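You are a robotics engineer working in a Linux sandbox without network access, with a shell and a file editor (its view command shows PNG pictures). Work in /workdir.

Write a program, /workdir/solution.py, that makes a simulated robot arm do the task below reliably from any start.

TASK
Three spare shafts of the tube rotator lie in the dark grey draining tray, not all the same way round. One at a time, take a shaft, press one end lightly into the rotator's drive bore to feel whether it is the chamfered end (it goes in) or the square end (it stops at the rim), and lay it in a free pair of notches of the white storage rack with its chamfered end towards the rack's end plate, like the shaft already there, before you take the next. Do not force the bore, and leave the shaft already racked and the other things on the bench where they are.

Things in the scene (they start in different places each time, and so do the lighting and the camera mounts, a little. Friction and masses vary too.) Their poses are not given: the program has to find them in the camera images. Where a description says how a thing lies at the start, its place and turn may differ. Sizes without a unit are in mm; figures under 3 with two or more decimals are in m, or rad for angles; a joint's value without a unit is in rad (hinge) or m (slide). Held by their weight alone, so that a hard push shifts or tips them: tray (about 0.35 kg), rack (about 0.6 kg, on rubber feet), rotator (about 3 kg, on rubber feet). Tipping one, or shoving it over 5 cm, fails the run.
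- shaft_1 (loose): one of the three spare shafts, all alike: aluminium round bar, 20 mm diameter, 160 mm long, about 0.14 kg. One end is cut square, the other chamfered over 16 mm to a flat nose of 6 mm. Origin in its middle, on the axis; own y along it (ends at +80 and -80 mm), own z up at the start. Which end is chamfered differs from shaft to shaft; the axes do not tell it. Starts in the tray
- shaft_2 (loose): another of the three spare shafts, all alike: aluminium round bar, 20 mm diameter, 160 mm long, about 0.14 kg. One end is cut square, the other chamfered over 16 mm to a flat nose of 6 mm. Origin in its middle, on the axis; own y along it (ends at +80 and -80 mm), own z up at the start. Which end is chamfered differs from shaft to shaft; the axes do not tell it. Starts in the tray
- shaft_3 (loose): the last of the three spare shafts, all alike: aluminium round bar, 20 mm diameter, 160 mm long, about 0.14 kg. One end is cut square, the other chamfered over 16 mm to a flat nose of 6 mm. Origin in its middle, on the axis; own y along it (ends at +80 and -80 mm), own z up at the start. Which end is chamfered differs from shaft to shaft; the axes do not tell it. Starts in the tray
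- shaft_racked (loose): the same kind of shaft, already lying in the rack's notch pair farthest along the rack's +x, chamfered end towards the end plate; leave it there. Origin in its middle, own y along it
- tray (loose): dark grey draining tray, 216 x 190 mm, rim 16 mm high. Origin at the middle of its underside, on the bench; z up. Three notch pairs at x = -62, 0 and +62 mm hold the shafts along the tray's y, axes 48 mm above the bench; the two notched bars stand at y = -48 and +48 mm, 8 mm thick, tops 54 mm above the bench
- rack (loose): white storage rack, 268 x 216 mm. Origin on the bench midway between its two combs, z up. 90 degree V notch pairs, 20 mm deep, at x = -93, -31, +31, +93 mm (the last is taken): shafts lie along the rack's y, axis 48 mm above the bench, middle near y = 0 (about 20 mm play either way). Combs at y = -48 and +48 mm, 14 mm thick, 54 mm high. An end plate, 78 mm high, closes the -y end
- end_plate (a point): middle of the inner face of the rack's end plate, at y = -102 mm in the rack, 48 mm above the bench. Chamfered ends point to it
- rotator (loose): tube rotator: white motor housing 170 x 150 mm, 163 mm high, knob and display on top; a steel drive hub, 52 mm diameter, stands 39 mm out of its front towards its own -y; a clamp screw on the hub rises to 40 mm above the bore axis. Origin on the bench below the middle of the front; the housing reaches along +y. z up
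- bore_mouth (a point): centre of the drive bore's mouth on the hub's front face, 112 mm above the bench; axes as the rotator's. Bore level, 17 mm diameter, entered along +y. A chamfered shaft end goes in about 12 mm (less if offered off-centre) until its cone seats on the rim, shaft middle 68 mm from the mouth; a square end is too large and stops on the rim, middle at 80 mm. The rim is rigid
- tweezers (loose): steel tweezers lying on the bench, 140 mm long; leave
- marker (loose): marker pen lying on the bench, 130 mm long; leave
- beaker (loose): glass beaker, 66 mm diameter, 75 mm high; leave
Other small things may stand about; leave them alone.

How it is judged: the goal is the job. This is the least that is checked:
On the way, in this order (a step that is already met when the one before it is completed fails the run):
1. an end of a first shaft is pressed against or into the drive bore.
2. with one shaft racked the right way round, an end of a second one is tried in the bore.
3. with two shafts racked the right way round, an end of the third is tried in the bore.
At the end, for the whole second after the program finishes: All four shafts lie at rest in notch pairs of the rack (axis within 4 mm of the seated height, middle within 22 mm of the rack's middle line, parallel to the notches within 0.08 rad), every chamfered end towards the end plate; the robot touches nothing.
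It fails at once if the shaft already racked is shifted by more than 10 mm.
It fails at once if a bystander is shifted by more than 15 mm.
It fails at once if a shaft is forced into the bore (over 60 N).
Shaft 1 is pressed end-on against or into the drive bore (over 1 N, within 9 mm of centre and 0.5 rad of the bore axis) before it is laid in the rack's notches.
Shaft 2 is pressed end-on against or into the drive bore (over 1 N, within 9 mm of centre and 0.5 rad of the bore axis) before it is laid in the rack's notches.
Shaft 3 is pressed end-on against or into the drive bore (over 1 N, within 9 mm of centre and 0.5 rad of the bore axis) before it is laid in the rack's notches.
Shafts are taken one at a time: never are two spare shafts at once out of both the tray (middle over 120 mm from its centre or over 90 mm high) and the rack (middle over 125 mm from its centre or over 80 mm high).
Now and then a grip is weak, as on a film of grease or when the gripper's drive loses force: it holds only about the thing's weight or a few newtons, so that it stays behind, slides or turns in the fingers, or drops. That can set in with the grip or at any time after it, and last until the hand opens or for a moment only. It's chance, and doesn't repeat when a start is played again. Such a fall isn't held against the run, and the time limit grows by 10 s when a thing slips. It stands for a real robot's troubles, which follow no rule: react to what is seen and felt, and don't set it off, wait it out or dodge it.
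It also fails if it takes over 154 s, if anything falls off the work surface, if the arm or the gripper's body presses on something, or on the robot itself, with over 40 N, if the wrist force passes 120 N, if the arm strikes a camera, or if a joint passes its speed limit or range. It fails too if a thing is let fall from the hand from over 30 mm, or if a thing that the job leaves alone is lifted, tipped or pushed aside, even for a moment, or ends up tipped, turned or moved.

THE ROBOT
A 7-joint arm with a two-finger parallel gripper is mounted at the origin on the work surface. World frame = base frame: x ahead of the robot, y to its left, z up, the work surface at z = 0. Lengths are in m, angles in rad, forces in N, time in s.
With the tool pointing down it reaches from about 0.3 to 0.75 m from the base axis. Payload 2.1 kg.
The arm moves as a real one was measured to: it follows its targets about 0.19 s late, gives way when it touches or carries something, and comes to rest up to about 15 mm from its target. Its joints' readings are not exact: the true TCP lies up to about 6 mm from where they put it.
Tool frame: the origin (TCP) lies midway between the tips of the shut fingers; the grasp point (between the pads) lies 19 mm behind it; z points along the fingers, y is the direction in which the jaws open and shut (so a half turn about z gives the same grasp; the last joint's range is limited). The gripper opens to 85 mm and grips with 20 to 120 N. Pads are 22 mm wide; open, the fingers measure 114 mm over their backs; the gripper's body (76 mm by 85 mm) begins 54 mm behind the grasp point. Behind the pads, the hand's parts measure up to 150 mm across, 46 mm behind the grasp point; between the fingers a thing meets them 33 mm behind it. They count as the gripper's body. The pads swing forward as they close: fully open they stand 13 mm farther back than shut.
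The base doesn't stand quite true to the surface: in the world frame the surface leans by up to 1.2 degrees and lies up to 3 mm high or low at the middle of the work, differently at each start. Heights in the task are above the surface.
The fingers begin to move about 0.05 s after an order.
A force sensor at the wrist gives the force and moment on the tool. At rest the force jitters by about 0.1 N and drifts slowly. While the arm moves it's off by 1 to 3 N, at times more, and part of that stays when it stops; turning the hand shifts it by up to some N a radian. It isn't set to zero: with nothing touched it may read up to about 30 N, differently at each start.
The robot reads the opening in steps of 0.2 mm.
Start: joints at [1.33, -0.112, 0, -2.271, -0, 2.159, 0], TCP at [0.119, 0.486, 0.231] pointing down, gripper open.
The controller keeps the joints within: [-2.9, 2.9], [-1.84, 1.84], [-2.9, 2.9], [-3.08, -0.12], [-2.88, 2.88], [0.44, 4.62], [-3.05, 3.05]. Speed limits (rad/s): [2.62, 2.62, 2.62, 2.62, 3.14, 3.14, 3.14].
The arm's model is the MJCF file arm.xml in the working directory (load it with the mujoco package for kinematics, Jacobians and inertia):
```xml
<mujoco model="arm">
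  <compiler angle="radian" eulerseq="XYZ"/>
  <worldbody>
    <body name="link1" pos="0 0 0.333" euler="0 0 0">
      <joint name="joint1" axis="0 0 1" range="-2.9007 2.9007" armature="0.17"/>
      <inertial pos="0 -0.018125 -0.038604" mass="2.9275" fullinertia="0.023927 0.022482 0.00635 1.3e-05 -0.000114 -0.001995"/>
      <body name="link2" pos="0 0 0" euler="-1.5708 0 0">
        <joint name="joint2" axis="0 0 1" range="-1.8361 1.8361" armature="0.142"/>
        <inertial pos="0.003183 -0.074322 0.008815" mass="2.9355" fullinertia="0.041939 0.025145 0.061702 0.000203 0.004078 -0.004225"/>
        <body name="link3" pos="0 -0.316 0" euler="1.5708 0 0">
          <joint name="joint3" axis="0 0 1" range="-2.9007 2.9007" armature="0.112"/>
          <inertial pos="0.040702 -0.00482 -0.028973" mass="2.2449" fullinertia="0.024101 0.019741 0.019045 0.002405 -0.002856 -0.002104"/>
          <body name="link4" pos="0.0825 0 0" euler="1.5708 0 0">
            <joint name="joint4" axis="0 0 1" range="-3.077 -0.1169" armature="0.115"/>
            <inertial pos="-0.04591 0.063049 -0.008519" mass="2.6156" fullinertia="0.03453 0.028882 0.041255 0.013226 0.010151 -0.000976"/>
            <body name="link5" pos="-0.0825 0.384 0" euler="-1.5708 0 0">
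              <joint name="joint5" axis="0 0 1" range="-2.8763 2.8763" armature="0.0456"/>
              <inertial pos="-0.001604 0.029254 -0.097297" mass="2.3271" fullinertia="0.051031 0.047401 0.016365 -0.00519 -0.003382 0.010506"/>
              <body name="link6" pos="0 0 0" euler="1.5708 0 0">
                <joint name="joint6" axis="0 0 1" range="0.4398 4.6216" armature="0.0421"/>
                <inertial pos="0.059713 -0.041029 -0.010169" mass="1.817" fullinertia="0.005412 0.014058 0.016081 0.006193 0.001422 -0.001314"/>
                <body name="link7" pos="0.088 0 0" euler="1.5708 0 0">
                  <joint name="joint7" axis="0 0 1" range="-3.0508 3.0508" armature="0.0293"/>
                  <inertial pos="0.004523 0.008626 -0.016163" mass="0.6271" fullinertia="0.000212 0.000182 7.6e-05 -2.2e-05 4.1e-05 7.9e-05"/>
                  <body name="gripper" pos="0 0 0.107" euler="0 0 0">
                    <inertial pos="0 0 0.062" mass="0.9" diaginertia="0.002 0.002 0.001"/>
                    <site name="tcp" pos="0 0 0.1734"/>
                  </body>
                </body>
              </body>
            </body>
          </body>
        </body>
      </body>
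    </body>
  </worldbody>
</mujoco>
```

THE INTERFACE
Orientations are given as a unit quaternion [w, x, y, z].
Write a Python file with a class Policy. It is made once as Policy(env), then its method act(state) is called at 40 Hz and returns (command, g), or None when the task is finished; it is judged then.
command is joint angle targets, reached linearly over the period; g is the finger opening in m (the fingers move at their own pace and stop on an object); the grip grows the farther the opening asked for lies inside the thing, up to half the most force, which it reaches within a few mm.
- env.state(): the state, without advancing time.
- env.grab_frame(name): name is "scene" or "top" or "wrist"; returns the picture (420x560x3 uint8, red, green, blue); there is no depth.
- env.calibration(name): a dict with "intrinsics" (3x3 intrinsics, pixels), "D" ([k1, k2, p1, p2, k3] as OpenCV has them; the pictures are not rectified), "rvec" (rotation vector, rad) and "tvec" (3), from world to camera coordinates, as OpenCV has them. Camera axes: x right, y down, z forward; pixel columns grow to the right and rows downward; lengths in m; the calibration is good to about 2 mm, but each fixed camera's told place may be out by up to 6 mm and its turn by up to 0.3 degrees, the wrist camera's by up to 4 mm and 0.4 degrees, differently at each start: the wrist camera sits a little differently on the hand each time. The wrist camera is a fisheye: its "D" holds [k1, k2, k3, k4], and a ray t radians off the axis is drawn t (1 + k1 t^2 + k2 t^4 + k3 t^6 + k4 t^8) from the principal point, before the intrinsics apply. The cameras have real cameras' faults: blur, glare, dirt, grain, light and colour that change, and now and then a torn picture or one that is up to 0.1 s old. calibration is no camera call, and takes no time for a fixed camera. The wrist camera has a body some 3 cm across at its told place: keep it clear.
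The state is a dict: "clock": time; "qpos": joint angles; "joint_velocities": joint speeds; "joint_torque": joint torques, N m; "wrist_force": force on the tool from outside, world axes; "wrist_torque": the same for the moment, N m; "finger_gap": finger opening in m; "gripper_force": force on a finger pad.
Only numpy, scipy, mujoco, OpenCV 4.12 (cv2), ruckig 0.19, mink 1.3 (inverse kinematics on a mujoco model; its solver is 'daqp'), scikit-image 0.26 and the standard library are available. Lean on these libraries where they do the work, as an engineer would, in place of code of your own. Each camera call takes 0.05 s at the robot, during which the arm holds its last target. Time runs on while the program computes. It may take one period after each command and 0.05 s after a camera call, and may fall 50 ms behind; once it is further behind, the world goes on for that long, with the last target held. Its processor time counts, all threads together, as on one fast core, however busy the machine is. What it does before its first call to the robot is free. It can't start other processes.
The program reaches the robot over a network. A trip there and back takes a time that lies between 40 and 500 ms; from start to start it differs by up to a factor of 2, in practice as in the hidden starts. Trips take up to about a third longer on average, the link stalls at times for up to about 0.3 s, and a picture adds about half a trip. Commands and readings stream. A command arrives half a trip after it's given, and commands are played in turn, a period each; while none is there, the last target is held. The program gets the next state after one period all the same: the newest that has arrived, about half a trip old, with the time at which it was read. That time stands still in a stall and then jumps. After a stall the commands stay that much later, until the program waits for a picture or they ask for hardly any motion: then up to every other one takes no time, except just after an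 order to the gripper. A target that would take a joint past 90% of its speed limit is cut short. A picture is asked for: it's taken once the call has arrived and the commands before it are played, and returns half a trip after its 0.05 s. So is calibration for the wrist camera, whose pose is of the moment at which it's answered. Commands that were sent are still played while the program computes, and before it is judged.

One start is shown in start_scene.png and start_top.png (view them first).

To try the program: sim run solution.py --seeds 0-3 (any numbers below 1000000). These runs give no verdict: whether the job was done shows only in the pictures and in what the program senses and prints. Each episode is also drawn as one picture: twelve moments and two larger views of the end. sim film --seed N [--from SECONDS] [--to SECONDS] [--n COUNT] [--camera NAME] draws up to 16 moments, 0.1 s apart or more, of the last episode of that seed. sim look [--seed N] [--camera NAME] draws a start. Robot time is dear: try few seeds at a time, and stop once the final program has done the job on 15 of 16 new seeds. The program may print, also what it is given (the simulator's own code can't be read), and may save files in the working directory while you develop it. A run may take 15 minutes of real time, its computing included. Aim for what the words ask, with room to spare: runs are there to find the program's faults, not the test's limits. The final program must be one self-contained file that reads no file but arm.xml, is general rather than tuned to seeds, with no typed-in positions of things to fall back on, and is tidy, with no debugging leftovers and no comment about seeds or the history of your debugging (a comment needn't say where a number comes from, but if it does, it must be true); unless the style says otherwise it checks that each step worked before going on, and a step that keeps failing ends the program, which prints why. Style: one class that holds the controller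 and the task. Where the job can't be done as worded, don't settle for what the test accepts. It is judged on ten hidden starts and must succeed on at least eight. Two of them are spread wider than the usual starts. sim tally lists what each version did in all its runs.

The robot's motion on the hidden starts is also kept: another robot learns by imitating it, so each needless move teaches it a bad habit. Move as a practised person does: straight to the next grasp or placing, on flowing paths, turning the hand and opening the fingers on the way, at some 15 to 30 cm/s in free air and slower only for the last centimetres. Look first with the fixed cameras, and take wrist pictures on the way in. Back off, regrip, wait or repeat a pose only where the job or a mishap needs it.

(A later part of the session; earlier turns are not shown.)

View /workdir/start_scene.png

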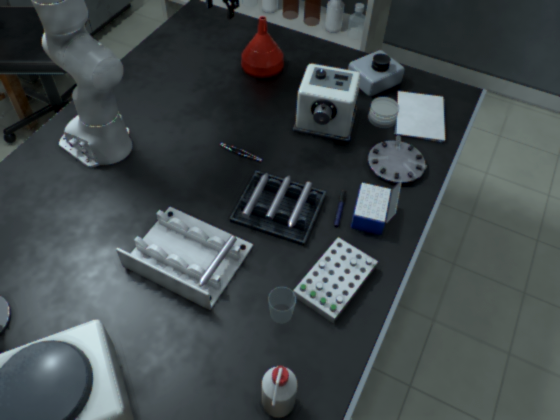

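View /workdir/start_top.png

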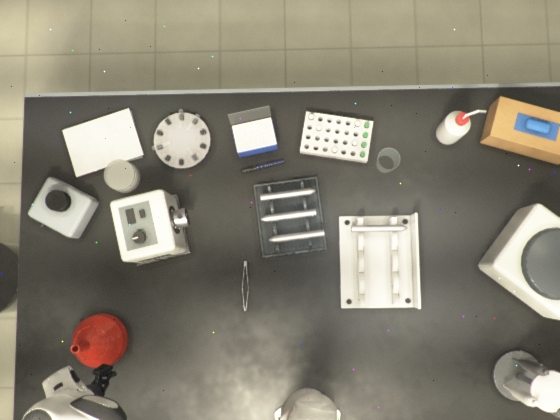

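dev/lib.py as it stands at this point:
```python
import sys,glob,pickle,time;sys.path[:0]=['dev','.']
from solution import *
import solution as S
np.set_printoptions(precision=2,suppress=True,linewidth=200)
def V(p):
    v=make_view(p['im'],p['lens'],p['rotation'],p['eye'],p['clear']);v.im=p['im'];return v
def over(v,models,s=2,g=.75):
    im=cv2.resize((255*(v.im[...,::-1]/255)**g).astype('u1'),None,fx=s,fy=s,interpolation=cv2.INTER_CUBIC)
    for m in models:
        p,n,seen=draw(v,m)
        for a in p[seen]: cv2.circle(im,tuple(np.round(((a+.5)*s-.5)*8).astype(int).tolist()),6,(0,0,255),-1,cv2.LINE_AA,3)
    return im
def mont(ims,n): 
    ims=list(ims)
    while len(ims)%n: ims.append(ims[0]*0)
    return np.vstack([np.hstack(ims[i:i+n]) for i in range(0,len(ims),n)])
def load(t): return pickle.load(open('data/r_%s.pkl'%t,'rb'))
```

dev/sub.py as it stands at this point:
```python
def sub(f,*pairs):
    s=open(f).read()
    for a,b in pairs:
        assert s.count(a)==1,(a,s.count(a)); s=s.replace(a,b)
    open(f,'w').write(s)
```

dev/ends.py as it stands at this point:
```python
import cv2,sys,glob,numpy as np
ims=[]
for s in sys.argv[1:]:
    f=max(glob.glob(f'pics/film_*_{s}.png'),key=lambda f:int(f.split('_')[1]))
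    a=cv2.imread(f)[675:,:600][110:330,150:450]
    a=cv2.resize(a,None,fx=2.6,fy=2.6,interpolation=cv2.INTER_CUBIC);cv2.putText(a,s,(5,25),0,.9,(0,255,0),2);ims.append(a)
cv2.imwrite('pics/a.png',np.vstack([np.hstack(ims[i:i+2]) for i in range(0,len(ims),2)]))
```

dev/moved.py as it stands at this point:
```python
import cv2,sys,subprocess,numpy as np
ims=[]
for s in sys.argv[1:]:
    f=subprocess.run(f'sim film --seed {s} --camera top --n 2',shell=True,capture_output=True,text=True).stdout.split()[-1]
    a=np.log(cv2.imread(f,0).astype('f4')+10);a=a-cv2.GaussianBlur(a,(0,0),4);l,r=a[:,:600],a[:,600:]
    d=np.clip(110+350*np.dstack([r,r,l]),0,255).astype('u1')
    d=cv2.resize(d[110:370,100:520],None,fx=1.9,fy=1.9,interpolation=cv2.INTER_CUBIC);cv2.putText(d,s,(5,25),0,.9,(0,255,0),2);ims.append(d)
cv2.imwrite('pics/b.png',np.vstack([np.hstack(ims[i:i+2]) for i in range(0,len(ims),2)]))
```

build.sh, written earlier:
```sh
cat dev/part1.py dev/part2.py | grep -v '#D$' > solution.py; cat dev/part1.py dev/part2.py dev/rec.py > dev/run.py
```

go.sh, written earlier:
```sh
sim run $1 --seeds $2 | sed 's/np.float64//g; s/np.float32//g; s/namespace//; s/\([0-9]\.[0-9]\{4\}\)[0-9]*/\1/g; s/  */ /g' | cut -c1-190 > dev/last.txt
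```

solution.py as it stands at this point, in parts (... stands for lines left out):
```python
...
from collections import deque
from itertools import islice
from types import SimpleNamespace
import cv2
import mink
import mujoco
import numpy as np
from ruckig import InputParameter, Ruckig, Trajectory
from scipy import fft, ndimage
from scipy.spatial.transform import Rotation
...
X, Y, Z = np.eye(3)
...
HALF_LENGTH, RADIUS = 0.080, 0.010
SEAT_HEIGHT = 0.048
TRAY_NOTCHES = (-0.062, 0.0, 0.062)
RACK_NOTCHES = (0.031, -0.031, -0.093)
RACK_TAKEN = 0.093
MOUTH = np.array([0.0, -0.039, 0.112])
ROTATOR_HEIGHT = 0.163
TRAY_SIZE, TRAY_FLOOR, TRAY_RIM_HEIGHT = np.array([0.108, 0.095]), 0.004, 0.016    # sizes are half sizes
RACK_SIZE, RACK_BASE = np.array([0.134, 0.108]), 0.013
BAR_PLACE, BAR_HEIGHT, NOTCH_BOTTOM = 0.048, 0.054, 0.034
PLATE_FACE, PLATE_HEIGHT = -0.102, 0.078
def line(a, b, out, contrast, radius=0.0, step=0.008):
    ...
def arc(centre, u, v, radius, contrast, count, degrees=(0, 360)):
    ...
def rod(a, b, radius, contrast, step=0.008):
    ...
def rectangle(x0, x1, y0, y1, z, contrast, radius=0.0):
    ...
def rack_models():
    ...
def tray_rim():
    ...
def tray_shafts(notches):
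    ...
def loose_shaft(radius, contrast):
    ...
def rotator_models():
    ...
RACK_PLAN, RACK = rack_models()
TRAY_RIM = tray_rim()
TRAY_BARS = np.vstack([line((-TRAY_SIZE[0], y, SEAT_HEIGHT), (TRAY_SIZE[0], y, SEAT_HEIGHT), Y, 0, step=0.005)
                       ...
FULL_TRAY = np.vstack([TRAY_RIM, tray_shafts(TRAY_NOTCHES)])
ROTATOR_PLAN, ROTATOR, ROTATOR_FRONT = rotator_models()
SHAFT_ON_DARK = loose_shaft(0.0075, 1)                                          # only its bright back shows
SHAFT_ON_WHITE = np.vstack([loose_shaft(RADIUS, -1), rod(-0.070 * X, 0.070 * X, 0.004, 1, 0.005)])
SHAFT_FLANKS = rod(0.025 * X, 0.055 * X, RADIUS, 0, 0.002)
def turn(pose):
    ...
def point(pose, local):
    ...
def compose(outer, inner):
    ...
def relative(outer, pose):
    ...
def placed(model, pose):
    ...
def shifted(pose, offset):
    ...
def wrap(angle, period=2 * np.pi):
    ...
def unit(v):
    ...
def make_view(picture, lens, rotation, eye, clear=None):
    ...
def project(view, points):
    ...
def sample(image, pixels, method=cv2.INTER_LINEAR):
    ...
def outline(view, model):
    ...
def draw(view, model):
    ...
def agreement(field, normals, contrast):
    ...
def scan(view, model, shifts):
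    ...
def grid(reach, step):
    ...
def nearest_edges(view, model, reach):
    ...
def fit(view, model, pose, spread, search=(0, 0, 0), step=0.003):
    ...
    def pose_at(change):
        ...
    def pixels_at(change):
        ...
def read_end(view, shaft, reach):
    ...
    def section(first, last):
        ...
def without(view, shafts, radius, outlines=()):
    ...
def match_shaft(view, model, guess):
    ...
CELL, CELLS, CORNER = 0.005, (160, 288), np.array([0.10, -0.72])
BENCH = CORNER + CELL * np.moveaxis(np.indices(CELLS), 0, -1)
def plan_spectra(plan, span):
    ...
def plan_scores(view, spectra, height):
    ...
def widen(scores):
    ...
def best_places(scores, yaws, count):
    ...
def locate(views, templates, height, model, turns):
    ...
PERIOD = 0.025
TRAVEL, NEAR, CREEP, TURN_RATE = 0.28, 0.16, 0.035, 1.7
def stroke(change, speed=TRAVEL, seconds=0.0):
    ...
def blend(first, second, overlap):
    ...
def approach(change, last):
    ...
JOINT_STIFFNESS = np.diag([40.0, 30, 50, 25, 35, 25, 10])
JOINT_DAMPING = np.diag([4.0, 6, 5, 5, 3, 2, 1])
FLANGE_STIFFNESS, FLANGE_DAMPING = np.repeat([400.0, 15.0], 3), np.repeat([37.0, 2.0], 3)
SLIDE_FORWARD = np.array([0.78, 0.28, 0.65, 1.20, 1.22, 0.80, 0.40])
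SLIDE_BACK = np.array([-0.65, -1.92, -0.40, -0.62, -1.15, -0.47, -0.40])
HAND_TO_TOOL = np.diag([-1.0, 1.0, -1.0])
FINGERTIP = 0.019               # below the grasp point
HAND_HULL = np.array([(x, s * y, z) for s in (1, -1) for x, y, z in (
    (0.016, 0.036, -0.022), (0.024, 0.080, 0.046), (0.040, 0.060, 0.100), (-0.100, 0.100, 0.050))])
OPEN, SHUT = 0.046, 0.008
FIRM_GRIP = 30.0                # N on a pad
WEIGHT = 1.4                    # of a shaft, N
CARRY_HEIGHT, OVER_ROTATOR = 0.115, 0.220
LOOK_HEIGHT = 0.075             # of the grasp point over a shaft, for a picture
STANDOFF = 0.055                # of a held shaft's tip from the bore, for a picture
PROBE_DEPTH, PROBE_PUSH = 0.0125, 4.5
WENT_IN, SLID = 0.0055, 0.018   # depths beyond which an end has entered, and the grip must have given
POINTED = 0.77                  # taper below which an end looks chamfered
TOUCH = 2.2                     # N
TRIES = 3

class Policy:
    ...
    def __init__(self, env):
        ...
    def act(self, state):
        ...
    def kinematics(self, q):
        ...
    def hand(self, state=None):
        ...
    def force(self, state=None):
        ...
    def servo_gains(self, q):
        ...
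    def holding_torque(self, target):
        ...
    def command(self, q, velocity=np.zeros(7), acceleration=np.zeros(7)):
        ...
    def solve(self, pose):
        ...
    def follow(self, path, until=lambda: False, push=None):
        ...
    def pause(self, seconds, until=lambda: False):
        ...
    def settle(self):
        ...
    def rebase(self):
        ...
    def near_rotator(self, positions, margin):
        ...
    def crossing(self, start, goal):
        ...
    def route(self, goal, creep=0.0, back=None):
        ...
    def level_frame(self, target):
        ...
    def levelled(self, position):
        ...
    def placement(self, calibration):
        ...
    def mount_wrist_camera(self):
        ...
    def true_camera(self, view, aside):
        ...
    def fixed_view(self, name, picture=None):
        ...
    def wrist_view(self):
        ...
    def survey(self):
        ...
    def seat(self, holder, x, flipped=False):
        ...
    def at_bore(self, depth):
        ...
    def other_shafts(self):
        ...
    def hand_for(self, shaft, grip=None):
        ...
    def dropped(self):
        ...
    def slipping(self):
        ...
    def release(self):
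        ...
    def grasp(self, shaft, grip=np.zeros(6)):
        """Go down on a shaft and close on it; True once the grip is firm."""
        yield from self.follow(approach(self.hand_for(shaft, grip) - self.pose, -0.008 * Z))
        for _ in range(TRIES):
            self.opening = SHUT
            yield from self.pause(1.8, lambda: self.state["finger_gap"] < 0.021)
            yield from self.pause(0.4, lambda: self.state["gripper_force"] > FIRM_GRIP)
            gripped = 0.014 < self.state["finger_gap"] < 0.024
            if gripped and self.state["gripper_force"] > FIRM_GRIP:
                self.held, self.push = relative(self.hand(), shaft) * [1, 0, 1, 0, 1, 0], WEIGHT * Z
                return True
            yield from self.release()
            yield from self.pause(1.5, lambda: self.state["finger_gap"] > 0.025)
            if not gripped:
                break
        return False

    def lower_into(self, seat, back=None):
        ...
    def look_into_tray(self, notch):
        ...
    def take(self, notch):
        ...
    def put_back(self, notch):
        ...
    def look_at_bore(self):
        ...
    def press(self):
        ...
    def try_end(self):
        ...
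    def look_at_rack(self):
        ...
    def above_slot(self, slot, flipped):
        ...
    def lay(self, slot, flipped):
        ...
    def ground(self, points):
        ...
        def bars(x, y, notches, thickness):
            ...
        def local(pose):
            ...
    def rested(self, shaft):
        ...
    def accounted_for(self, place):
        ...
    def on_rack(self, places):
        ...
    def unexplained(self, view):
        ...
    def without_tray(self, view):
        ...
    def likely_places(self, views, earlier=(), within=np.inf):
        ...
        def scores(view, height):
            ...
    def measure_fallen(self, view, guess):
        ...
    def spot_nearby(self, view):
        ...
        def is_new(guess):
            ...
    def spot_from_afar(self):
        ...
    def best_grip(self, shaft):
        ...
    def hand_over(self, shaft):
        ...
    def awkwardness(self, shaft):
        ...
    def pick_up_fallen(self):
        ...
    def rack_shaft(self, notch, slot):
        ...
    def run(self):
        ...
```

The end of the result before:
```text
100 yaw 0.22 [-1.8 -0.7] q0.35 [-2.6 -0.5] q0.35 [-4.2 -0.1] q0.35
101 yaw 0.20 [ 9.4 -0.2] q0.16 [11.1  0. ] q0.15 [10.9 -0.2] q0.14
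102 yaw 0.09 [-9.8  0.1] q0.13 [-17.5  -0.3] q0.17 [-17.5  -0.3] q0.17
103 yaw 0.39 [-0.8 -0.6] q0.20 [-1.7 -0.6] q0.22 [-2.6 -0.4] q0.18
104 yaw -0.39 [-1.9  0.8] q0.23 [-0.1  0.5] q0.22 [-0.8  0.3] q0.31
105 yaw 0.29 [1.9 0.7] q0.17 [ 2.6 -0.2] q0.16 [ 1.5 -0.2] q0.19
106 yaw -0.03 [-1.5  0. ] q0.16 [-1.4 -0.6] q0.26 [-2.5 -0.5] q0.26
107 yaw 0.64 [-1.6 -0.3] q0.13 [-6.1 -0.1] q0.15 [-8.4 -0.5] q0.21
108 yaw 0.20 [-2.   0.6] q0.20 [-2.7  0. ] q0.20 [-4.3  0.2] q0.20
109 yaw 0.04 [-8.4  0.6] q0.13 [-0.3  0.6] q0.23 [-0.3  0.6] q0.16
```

```bash
cd /workdir && cat > dev/creep2.py <<'E'
from lib import *
rows=[]
for f in sorted(glob.glob('data/r_*.pkl')):
    D=load(f[7:-4]);P=S.Policy(None);L=D['log'];P.level=D['level']
    lean=Rotation.from_matrix(P.level);P.model.body_pos[1]=P.levelled(P.model.body_pos[1]);P.model.body_quat[1]=lean.as_quat(scalar_first=True)
    W=[p for p in D['pics'] if p['kind']=='wrist']
    cam=lambda p:turn(p['pose']).T@(p['eye']-p['pose'][:3])
    final=cam(W[-1]);g=np.array([l[0]['finger_gap'] for l in L]);looks=[]
    for k,p in enumerate(W[:-1]):
        loc=relative(p['tray'],p['pose'])
        if p['held'] is None and abs(p['pose'][2]-.123)<.012 and abs(loc[1])<.02 and abs(loc[0])<.08:
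            v=V(p);v.eye=point(p['pose'],final);t0=W[k+1]['tray'].copy();t0[2]=W[-1]['tray'][2]
            t,q=fit(v,TRAY_RIM,t0,(.004,.004,0,.02,0,0),(.005,.005,0),.001)
            n=min(TRAY_NOTCHES,key=lambda n:abs(n-loc[0]));seat=P.seat(t,n);e=read_end(v,seat,.035)
            i=p['i']+np.argmax(g[p['i']:]<.03);h=P.hand(L[i][0])
            sg=np.sign(np.cos(t[3]));ax=turn(t)@X*sg
            if e: looks.append((t,ax,(h-seat)[:3]@ax*1e3,e.aside*(turn(seat)@Y)@ax*1e3,i,q,n*sg,(h[3]-seat[3])))
    for a,b in zip(looks,looks[1:]):
        ng=np.sum((g[a[4]:b[4]-20][:-1]>=.021)&(g[a[4]:b[4]-20][1:]<.021))
        rows.append([a is looks[0],(b[0]-a[0])[:3]@a[1]*1e3,a[2],a[3],ng,(b[6]-a[6])*1e3,wrap(b[0][3]-a[0][3])*1e3,wrap(a[7])*1e3])
r=np.array(rows,float);print('first shift hand-seat aside ngrasp dnotch dyaw handyaw');print(r)
m=(r[:,4]==1);print(m.sum(),r[m].mean(0),r[m].std(0));
for k in(0,1):print(k,r[m&(r[:,0]==k)].mean(0),r[m&(r[:,0]==k)].std(0))
A=np.c_[np.ones(m.sum()),r[m][:,[2,3]]];print(np.linalg.lstsq(A,r[m][:,1],rcond=None)[0])
E
python dev/creep2.py
```

```text
first shift hand-seat aside ngrasp dnotch dyaw handyaw
[[  1.     0.48  -1.4   -0.72   1.    62.     2.07   1.67]
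 [  0.    -1.02  -1.32  -1.01   1.    62.    -4.42  -0.36]
 [  1.    -1.11  -0.93   0.16   1.    62.    -4.77  -0.81]
 [  0.    -1.24  -0.29   0.93   1.    62.    -1.73   0.72]
 [  0.    -1.29  -0.01   1.51   2.     0.    -1.17   1.64]
 [  1.    -2.89  -0.7   -0.05   3.     0.    84.22   1.87]
 [  0.    -4.29  -0.2   -0.33   1.    62.     2.38  -6.43]
 [  0.    -5.04   0.02   0.46   1.    62.    -4.34   1.07]
 [  1.    -0.53  -1.18  -0.6    1.    62.    -1.61  -2.01]
 [  0.    -1.68  -0.99  -0.72   1.    62.    -3.21  -0.63]
 [  0.    -1.15  -0.76   0.34   1.     0.    -3.8   -1.69]
 [  1.    -1.63  -2.03  -0.55   1.    62.     0.25   2.4 ]
 [  0.    -1.75  -0.67  -0.39   1.    62.    -4.54   0.99]
 [  1.    -2.79  -3.85  -0.74   1.    62.    -1.44   0.66]
 [  0.     0.61  -0.94  -0.74   3.     0.     1.5    1.61]
 [  0.    -1.23  -0.95  -0.4    1.    62.    -8.26   2.28]
 [  1.     2.39   0.26  -0.18   1.    62.    -2.28  -1.86]
 [  0.     0.29  -0.56   0.41   1.    62.     0.96   0.51]
 [  0.     2.91  -0.56   1.98   3.     0.   -13.31   1.35]
 [  1.     3.19  -0.31  -2.1    3.     0.    -0.41   0.48]
 [  0.     1.36  -0.29  -2.48   1.    62.    -4.64   0.92]
 [  0.     1.32  -2.07  -1.65   1.     0.    -2.47  -1.74]
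 [  0.    -1.21  -1.33  -1.86   1.    62.    -0.88   2.05]
 [  1.    -1.59  -1.85  -0.52   1.    62.    -1.44   2.89]
 [  0.    -1.41  -0.85  -0.19   3.    62.    -6.13   0.74]
 [  1.     1.59  -5.45  -0.54   4.     0.     6.81   2.45]
 [  0.    -1.57  -3.33  -1.97   1.    62.    -1.47  -0.8 ]
 [  0.    -1.62  -1.38  -0.62   1.    62.    -1.2    0.09]
 [  1.    -5.23  -2.34   0.81   1.    62.    -3.24   2.88]
 [  0.    -1.74   0.44   4.05   1.    62.    -3.09   1.  ]
 [  1.    -2.26  -2.81  -0.4    1.    62.     2.71   2.05]
 [  0.    -2.    -0.3   -0.45   0.    62.    -3.1    0.69]
 [  0.    -0.86   0.25   0.75   3.     0.    -2.63   0.94]
 [  1.    -0.49  -1.89  -0.84   3.     0.    -7.73   0.46]
 [  0.    -1.65  -1.14  -0.79   1.    62.     4.29   0.59]
 [  0.    -2.22  -0.59   0.51   1.    62.    -6.72   2.25]
 [  0.    -1.74  -0.84  -0.08   1.     0.     1.85   0.32]
 [  1.    -0.22  -0.12   0.43   1.    62.    -0.59   0.52]
 [  0.    -0.82   0.04   1.45   1.    62.    -3.33   0.65]
 [  1.    -0.02  -3.38  -2.72   1.     0.    -4.2    0.5 ]
 [  0.     1.79  -2.58  -2.92   3.     0.     2.81  -0.81]
 [  0.     1.1    0.3   -2.56   1.    62.    -2.64  -0.34]
 [  0.    -2.06  -2.07  -2.3    1.    62.    -4.83   0.69]
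 [  1.     0.44  -1.38  -0.85   1.     0.     0.64  -0.84]
 [  0.    -1.01  -1.39  -0.72   1.    62.    -4.46  -2.05]
 [  0.     0.61  -0.2    0.62   3.     0.    -0.7   -0.23]
 [  0.    -1.82  -0.99  -0.     1.    62.    -4.98   0.33]
 [  1.     0.54  -2.87  -1.61   1.     0.     2.1    0.39]
 [  0.    -2.61  -2.35  -1.42   1.    62.    -3.21   1.2 ]
 [  0.    -2.05  -0.78  -0.92   1.    62.    -3.91   0.77]
 [  1.    -3.25  -3.68  -2.08   1.    62.    -3.57   0.19]
 [  0.    -1.44  -1.21  -0.89   1.     0.    -3.32  -0.24]
 [  0.    -2.63  -1.08  -0.44   1.    62.    -7.37   0.68]
 [  0.    -1.53  -1.01  -0.65   3.     0.    32.9    0.77]
 [  1.    -0.83  -0.3   -1.2    1.    62.    -1.34   1.67]
 [  0.    -1.33  -0.04  -2.04   1.    62.    -2.5    1.84]]
43 [ 0.35 -1.31 -1.25 -0.61  1.   51.91 -2.29  0.35] [ 0.48  1.54  1.09  1.21  0.   22.89  2.74  1.64]
0 [ 0.   -1.46 -0.92 -0.55  1.   53.14 -2.92  0.17] [ 0.    1.36  0.82  1.35  0.   21.7   2.77  1.67]
1 [ 1.   -1.04 -1.86 -0.72  1.   49.6  -1.11  0.69] [ 0.    1.8   1.25  0.89  0.   24.8   2.25  1.53]
[-0.97  0.54 -0.54]
```

```bash
cd /workdir && python - <<'E'
import sys;sys.path.insert(0,'dev')
from sub import sub
sub('dev/part2.py',
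("""        yield from self.follow(approach(self.hand_for(shaft, grip) - self.pose, -0.008 * Z))
""","""        goal = shifted(self.hand_for(shaft, grip), SHORTFALL * unit(shaft[:3] * [1, 1, 0]))
        yield from self.follow(approach(goal - self.pose, -0.008 * Z))
"""),
("STANDOFF = 0.055 ","SHORTFALL = 0.0013              # the jaws come down this much nearer the base than aimed (a measured mean)\nSTANDOFF = 0.055 "))
E
sh dev/build.sh; sim run solution.py --seeds 110-115 | grep -v drawn; sim tally | tail -2; python dev/ends.py 110 111 112 113 114 115; python dev/moved.py 110 111 112 113 114 115
```

View /workdir/pics/a.png

View /workdir/pics/b.png

```text
seed 110: ran (54.11 s, 0.36 s of it while the program computed)
  peaks (forces smoothed over 0.04 s; joint_speed as a share of its limit): {'wrist_N': 10.38, 'joint_speed': 0.67}
seed 111: ran (56.14 s, 0.43 s of it while the program computed)
  peaks (forces smoothed over 0.04 s; joint_speed as a share of its limit): {'wrist_N': 10.2, 'joint_speed': 0.7}
seed 112: ran (51.8 s, 0.47 s of it while the program computed)
  peaks (forces smoothed over 0.04 s; joint_speed as a share of its limit): {'wrist_N': 10.82, 'joint_speed': 0.65}
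seed 113: ran (79.76 s, 0.38 s of it while the program computed)
  peaks (forces smoothed over 0.04 s; joint_speed as a share of its limit): {'wrist_N': 10.22, 'joint_speed': 0.66}
seed 114: ran (46.73 s, 0.44 s of it while the program computed)
  peaks (forces smoothed over 0.04 s; joint_speed as a share of its limit): {'wrist_N': 10.04, 'joint_speed': 0.64}
seed 115: ran (57.48 s, 0.44 s of it while the program computed)
  peaks (forces smoothed over 0.04 s; joint_speed as a share of its limit): {'wrist_N': 10.02, 'joint_speed': 0.68}
6 run
version 11, solution.py: 10 runs, on seeds 100-109; peak wrist force 12 N, highest fall 0 mm, largest shift of a thing to be left alone 9 mm
version 12, solution.py as it stands: 6 runs, on seeds 110-115; peak wrist force 11 N, highest fall 0 mm, largest shift of a thing to be left alone 8 mm
```

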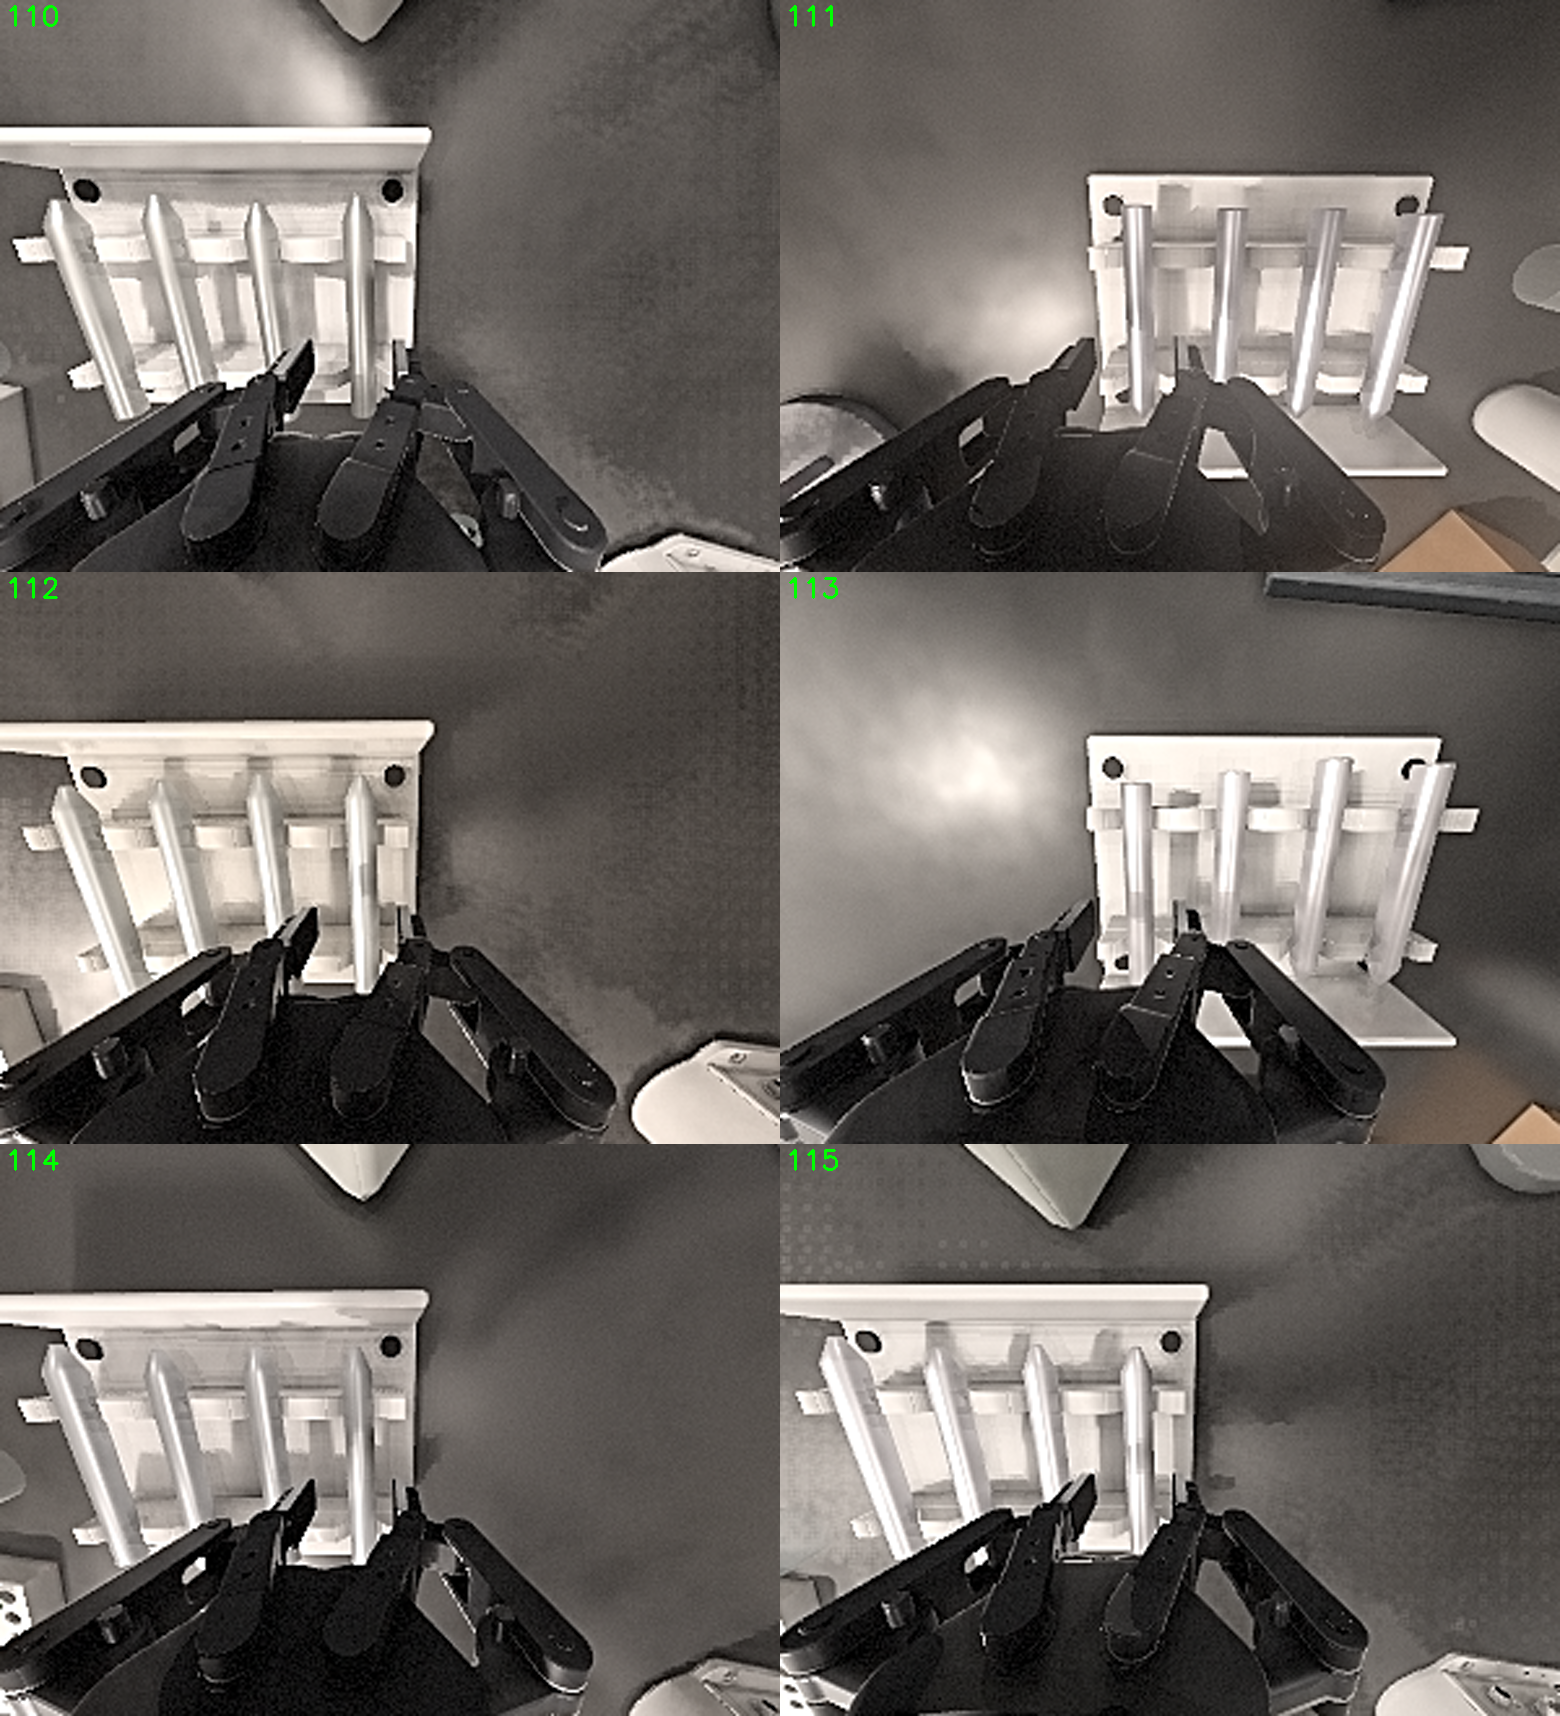

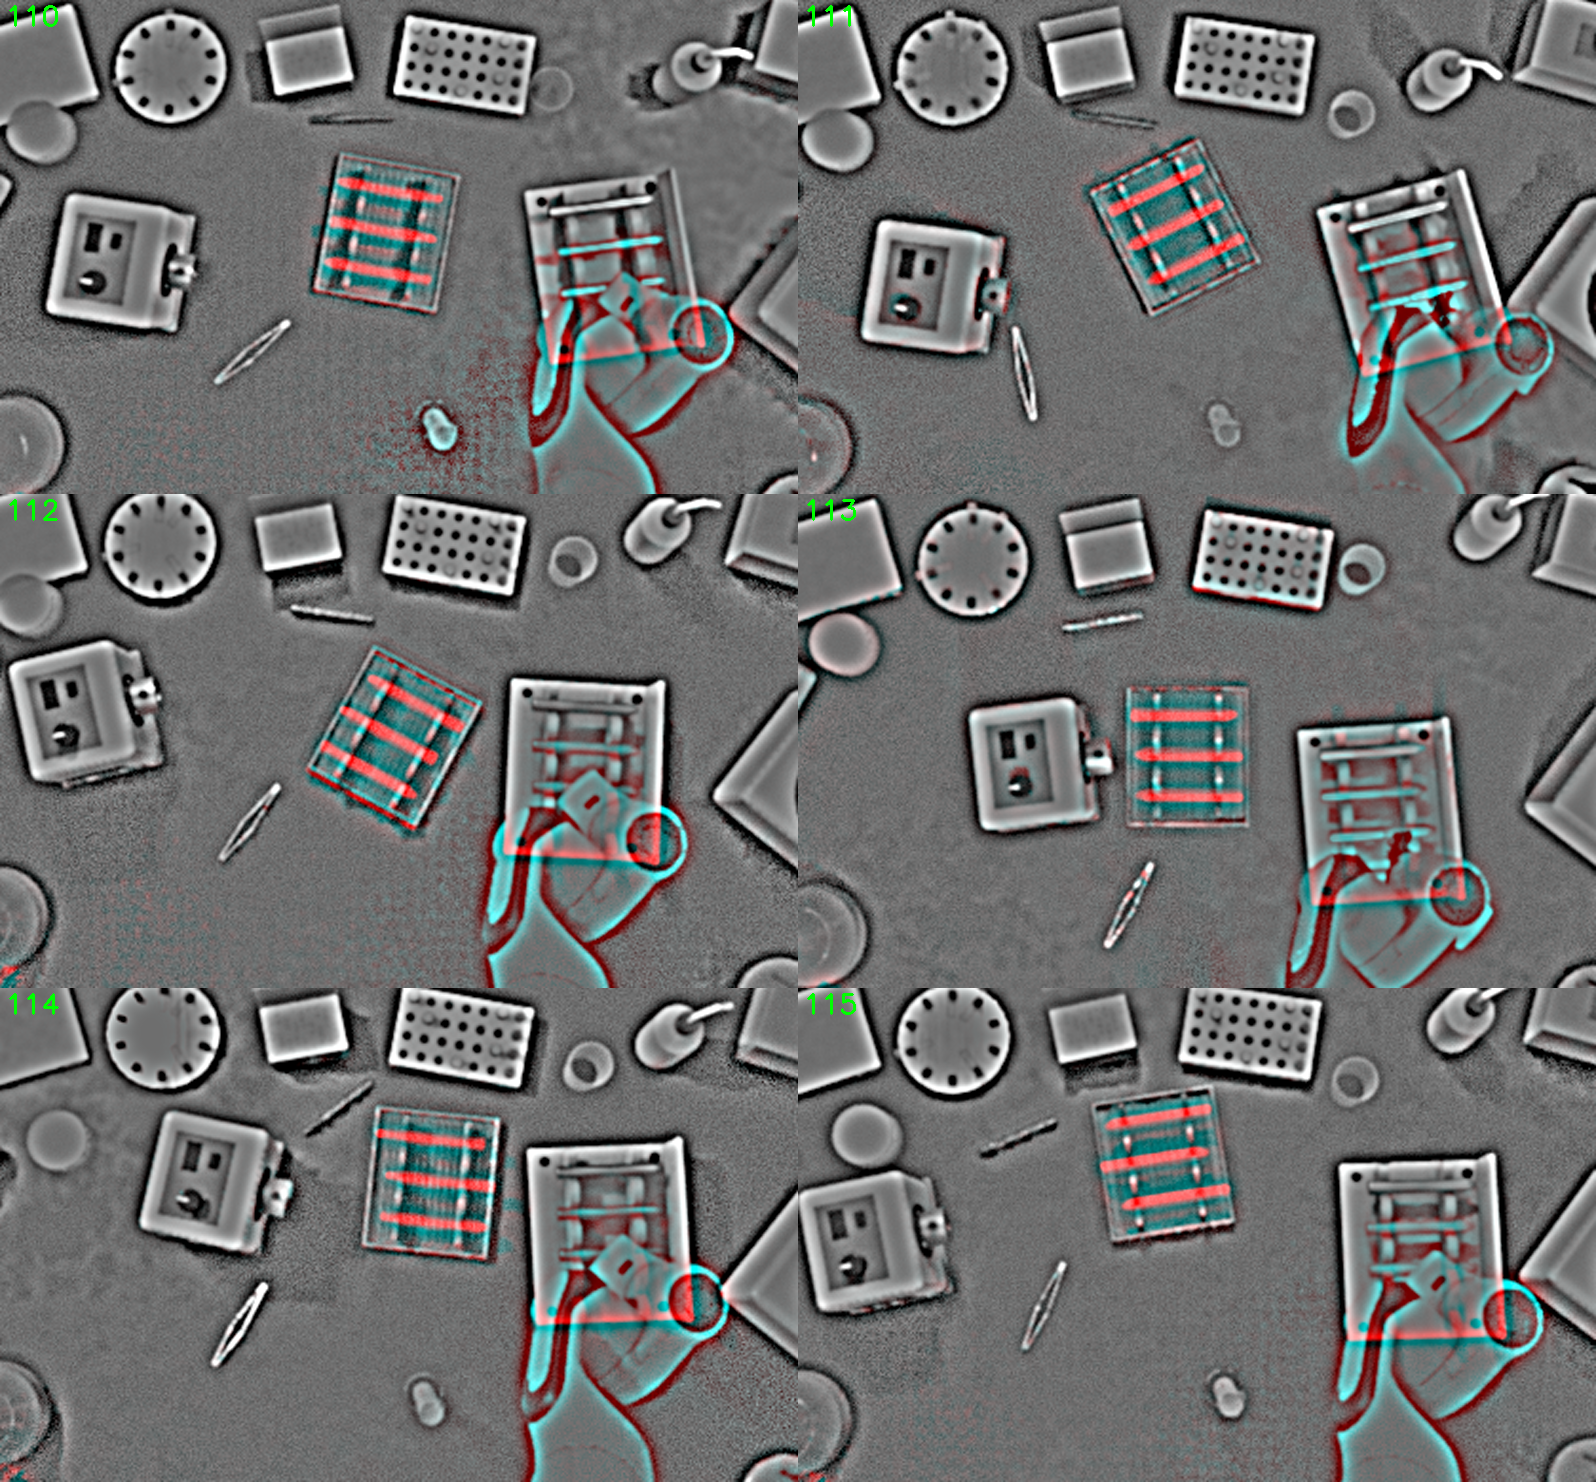

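```bash
cd /workdir && sim film --seed 113 --camera scene --n 16 --from 4 --to 79
```

```bash
cd /workdir && sh dev/go.sh dev/run.py 112-113; cat dev/last.txt
```

```text
picture: /workdir/pics/part_21_113.png
```

```text
seed 112: ran (56.28 s, 0.41 s of it while the program computed)
 peaks (forces smoothed over 0.04 s; joint_speed as a share of its limit): {'wrist_N': 10.85, 'joint_speed': 0.65}
 printed:
 survey rotator [0.546 0.37 0. 0.26 0. 0. ] 0.8334
 survey tray [ 0.501 -0.006 0. 2.657 0. 0. ] 0.7631
 survey rack [ 0.457 -0.292 0. -0.044 0. 0. ] 0.9863
 5.5 tray [ 501.38 -12.517 -2.816 -485.86 0. 0. ] 0.59 (ahead=(0.0120), aside=(-5.3503e-05), plain=np.False_, taper=(1.0447))
 7.4 grasp [-1.387 -0.669 0.373 0.823 1.325 3.647] 0.0183 58.4856
 10.0 rotator [544.098 373.633 -3.551 244.106 0. 0. ] 0.82 [ 0.565 0. -0.373 -0. -1.328 -0. ] (ahead=(0.0005), aside=(-0.0029), plain=np.True_, taper=(0.9756))
 11.9 PROBE [-1.102 -0.99 -0.218] [-0.333 -9.543 0.801] [1.04 0.98]
 flanks 2.0990 0.74
 15.9 rack [ 454.252 -299.349 -2.33 -50.759 0. 0. ] 0.80
 17.8 LOWER [ 0.97 0.889 0.155 2.023 1.803 -2.392] 10.0811 6
 21.2 tray [ 503.322 -13.688 -3.404 -489.539 0. 0. ] 0.70 (ahead=(0.0110), aside=(-0.0005), plain=np.False_, taper=(0.6108))
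 22.9 grasp [-1.332 -0.36 0.401 0.756 0.563 3.444] 0.0183 58.5949
 25.6 rotator [546.215 373.913 -3.719 243.201 0. 0. ] 0.81 [ 0.343 0. -0.401 -0. -0.566 -0. ] (ahead=(-0.0009), aside=(-0.0015), plain=np.True_, taper=(0.5504))
 27.5 PROBE [-0.132 10.127 0.649] [ 0.504 -4.198 0.168] [0.61 0.55]
 32.2 LOWER [ 1.147 0.392 -0.742 -0.169 -1.367 3.025] 9.7973 5
 36.6 tray [ 504.362 -14.646 -3.656 -488.7 0. 0. ] 0.65 (ahead=(-0.0024), aside=(-0.0014), plain=np.True_, taper=(0.5118))
 38.4 grasp [-1.308 0.475 0.424 1.088 0.127 3.028] 0.0183 60.1184
 put back
 39.4 dropped [ 0.56 -0.046 0.076 1.083 0.001 0.003]
 41.7 tray [ 505.742 -15.427 -3.656 -487.129 0. 0. ] 0.63 (ahead=(-0.0024), aside=(-0.0015), plain=np.True_, taper=(0.5148))
 43.4 grasp [-1.237 0.507 0.528 0.435 0.076 2.849] 0.0183 58.4392
 46.2 rotator [546.075 373.983 -3.914 242.906 0. 0. ] 0.83 [-0.379 -0. -0.528 -0. -0.078 -0. ] (ahead=(-0.0009), aside=(-0.0013), plain=np.True_, taper=(0.5163))
 48.1 PROBE [ 0.084 11.319 0.708] [ 0.755 -3.882 -0.117] [0.51 0.52]
 52.7 LOWER [ 1.196 0.382 -1.752 -0.384 -0.862 2.04 ] 5.2919 8
 tag 396_6
seed 113: ran (57.48 s, 0.51 s of it while the program computed)
 peaks (forces smoothed over 0.04 s; joint_speed as a share of its limit): {'wrist_N': 10.38, 'joint_speed': 0.66}
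 printed:
 survey rotator [0.483 0.176 0. 0.128 0. 0. ] 0.8403
 survey tray [ 0.49 0.022 0. -0.005 0. 0. ] 0.6741
 survey rack [ 0.405 -0.268 0. 0.065 0. 0. ] 0.9875
 6.6 tray [494.916 18.058 3.14 -5.31 0. 0. ] 0.38 (ahead=(-0.0009), aside=(0.0020), plain=np.True_, taper=(0.7710))
 8.6 grasp [-0.85 -0.362 0.707 0.672 0.041 1.308] 0.0183 58.3431
 10.9 rotator [483.598 175.997 0.677 124.262 0. 0. ] 0.74 [ 0.307 0. -0.708 -0. -0.042 -0. ] (ahead=(0.0090), aside=(-0.0009), plain=np.True_, taper=(0.7718))
 13.2 PROBE [ 0.901 16.478 0.17 ] [ 1.339 -1.47 1.511] [0.77 0.77]
 14.2 PROBE [ 1.186 17.355 0.36 ] [ 0.541 -4.127 1.91 ] [0.77 0.77]
 16.1 rotator [483.773 176.106 0.623 125.848 0. 0. ] 0.61 [ 9.307 0. -2.679 -0. -0.042 -0. ] (ahead=(0.0040), aside=(-0.0016), plain=np.True_, taper=(0.5762))
 flanks 1.9377 0.66
 20.1 rack [ 402.55 -275.747 1.245 59.226 0. 0. ] 0.72
 22.1 LOWER [ 2.905 -0.735 0.639 0.668 -4.411 7.489] 9.5868 7
 26.4 tray [495.256 18.415 0.732 -10.355 0. 0. ] 0.30 (ahead=(-0.0004), aside=(0.0018), plain=np.True_, taper=(0.8501))
 28.3 grasp [-0.754 -1.088 0.243 1.829 0.938 1.592] 0.0183 58.5207
 30.5 rotator [485.627 176.092 0.868 124.672 0. 0. ] 0.67 [ 1.036 0. -0.243 -0. -0.941 -0. ] (ahead=(0.0035), aside=(0.0018), plain=np.True_, taper=(0.7108))
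 32.7 PROBE [ 0.022 12.308 -0.859] [-2.534 -4.234 2.555] [0.85 0.71]
 34.5 rotator [485.564 176.188 0.66 124.729 0. 0. ] 0.62 [ 4.536 0. -0.134 -0. -0.941 -0. ] (ahead=(4.1633e-17), aside=(0.0018), plain=np.True_, taper=(0.7073))
 39.2 LOWER [ 3.009 -0.533 -0.008 0.621 -4.262 7.105] 8.4081 8
 43.5 tray [495.176 18.781 0.696 -10.464 0. 0. ] 0.28 (ahead=(0.0085), aside=(0.0025), plain=np.True_, taper=(1.1392))
 45.3 grasp [-0.911 -0.456 0.63 0.853 -1.11 1.081] 0.0183 58.4227
 47.5 rotator [485.524 176.176 0.785 125.182 0. 0. ] 0.70 [ 0.389 0. -0.631 -0. 1.11 -0. ] (ahead=(0.0010), aside=(0.0025), plain=np.True_, taper=(1.1616))
 49.6 PROBE [ 0.642 0.286 -0.985] [ -0.854 -10.395 0.79 ] [1.14 1.16]
 53.7 LOWER [ 3.045 -1.369 -0.639 3.138 6.706 -5.75 ] 8.7373 9
 tag 404_20
seed 112 drawn, picture: /workdir/pics/film_71_112.png
seed 113 drawn, picture: /workdir/pics/film_71_113.png
2 run
```

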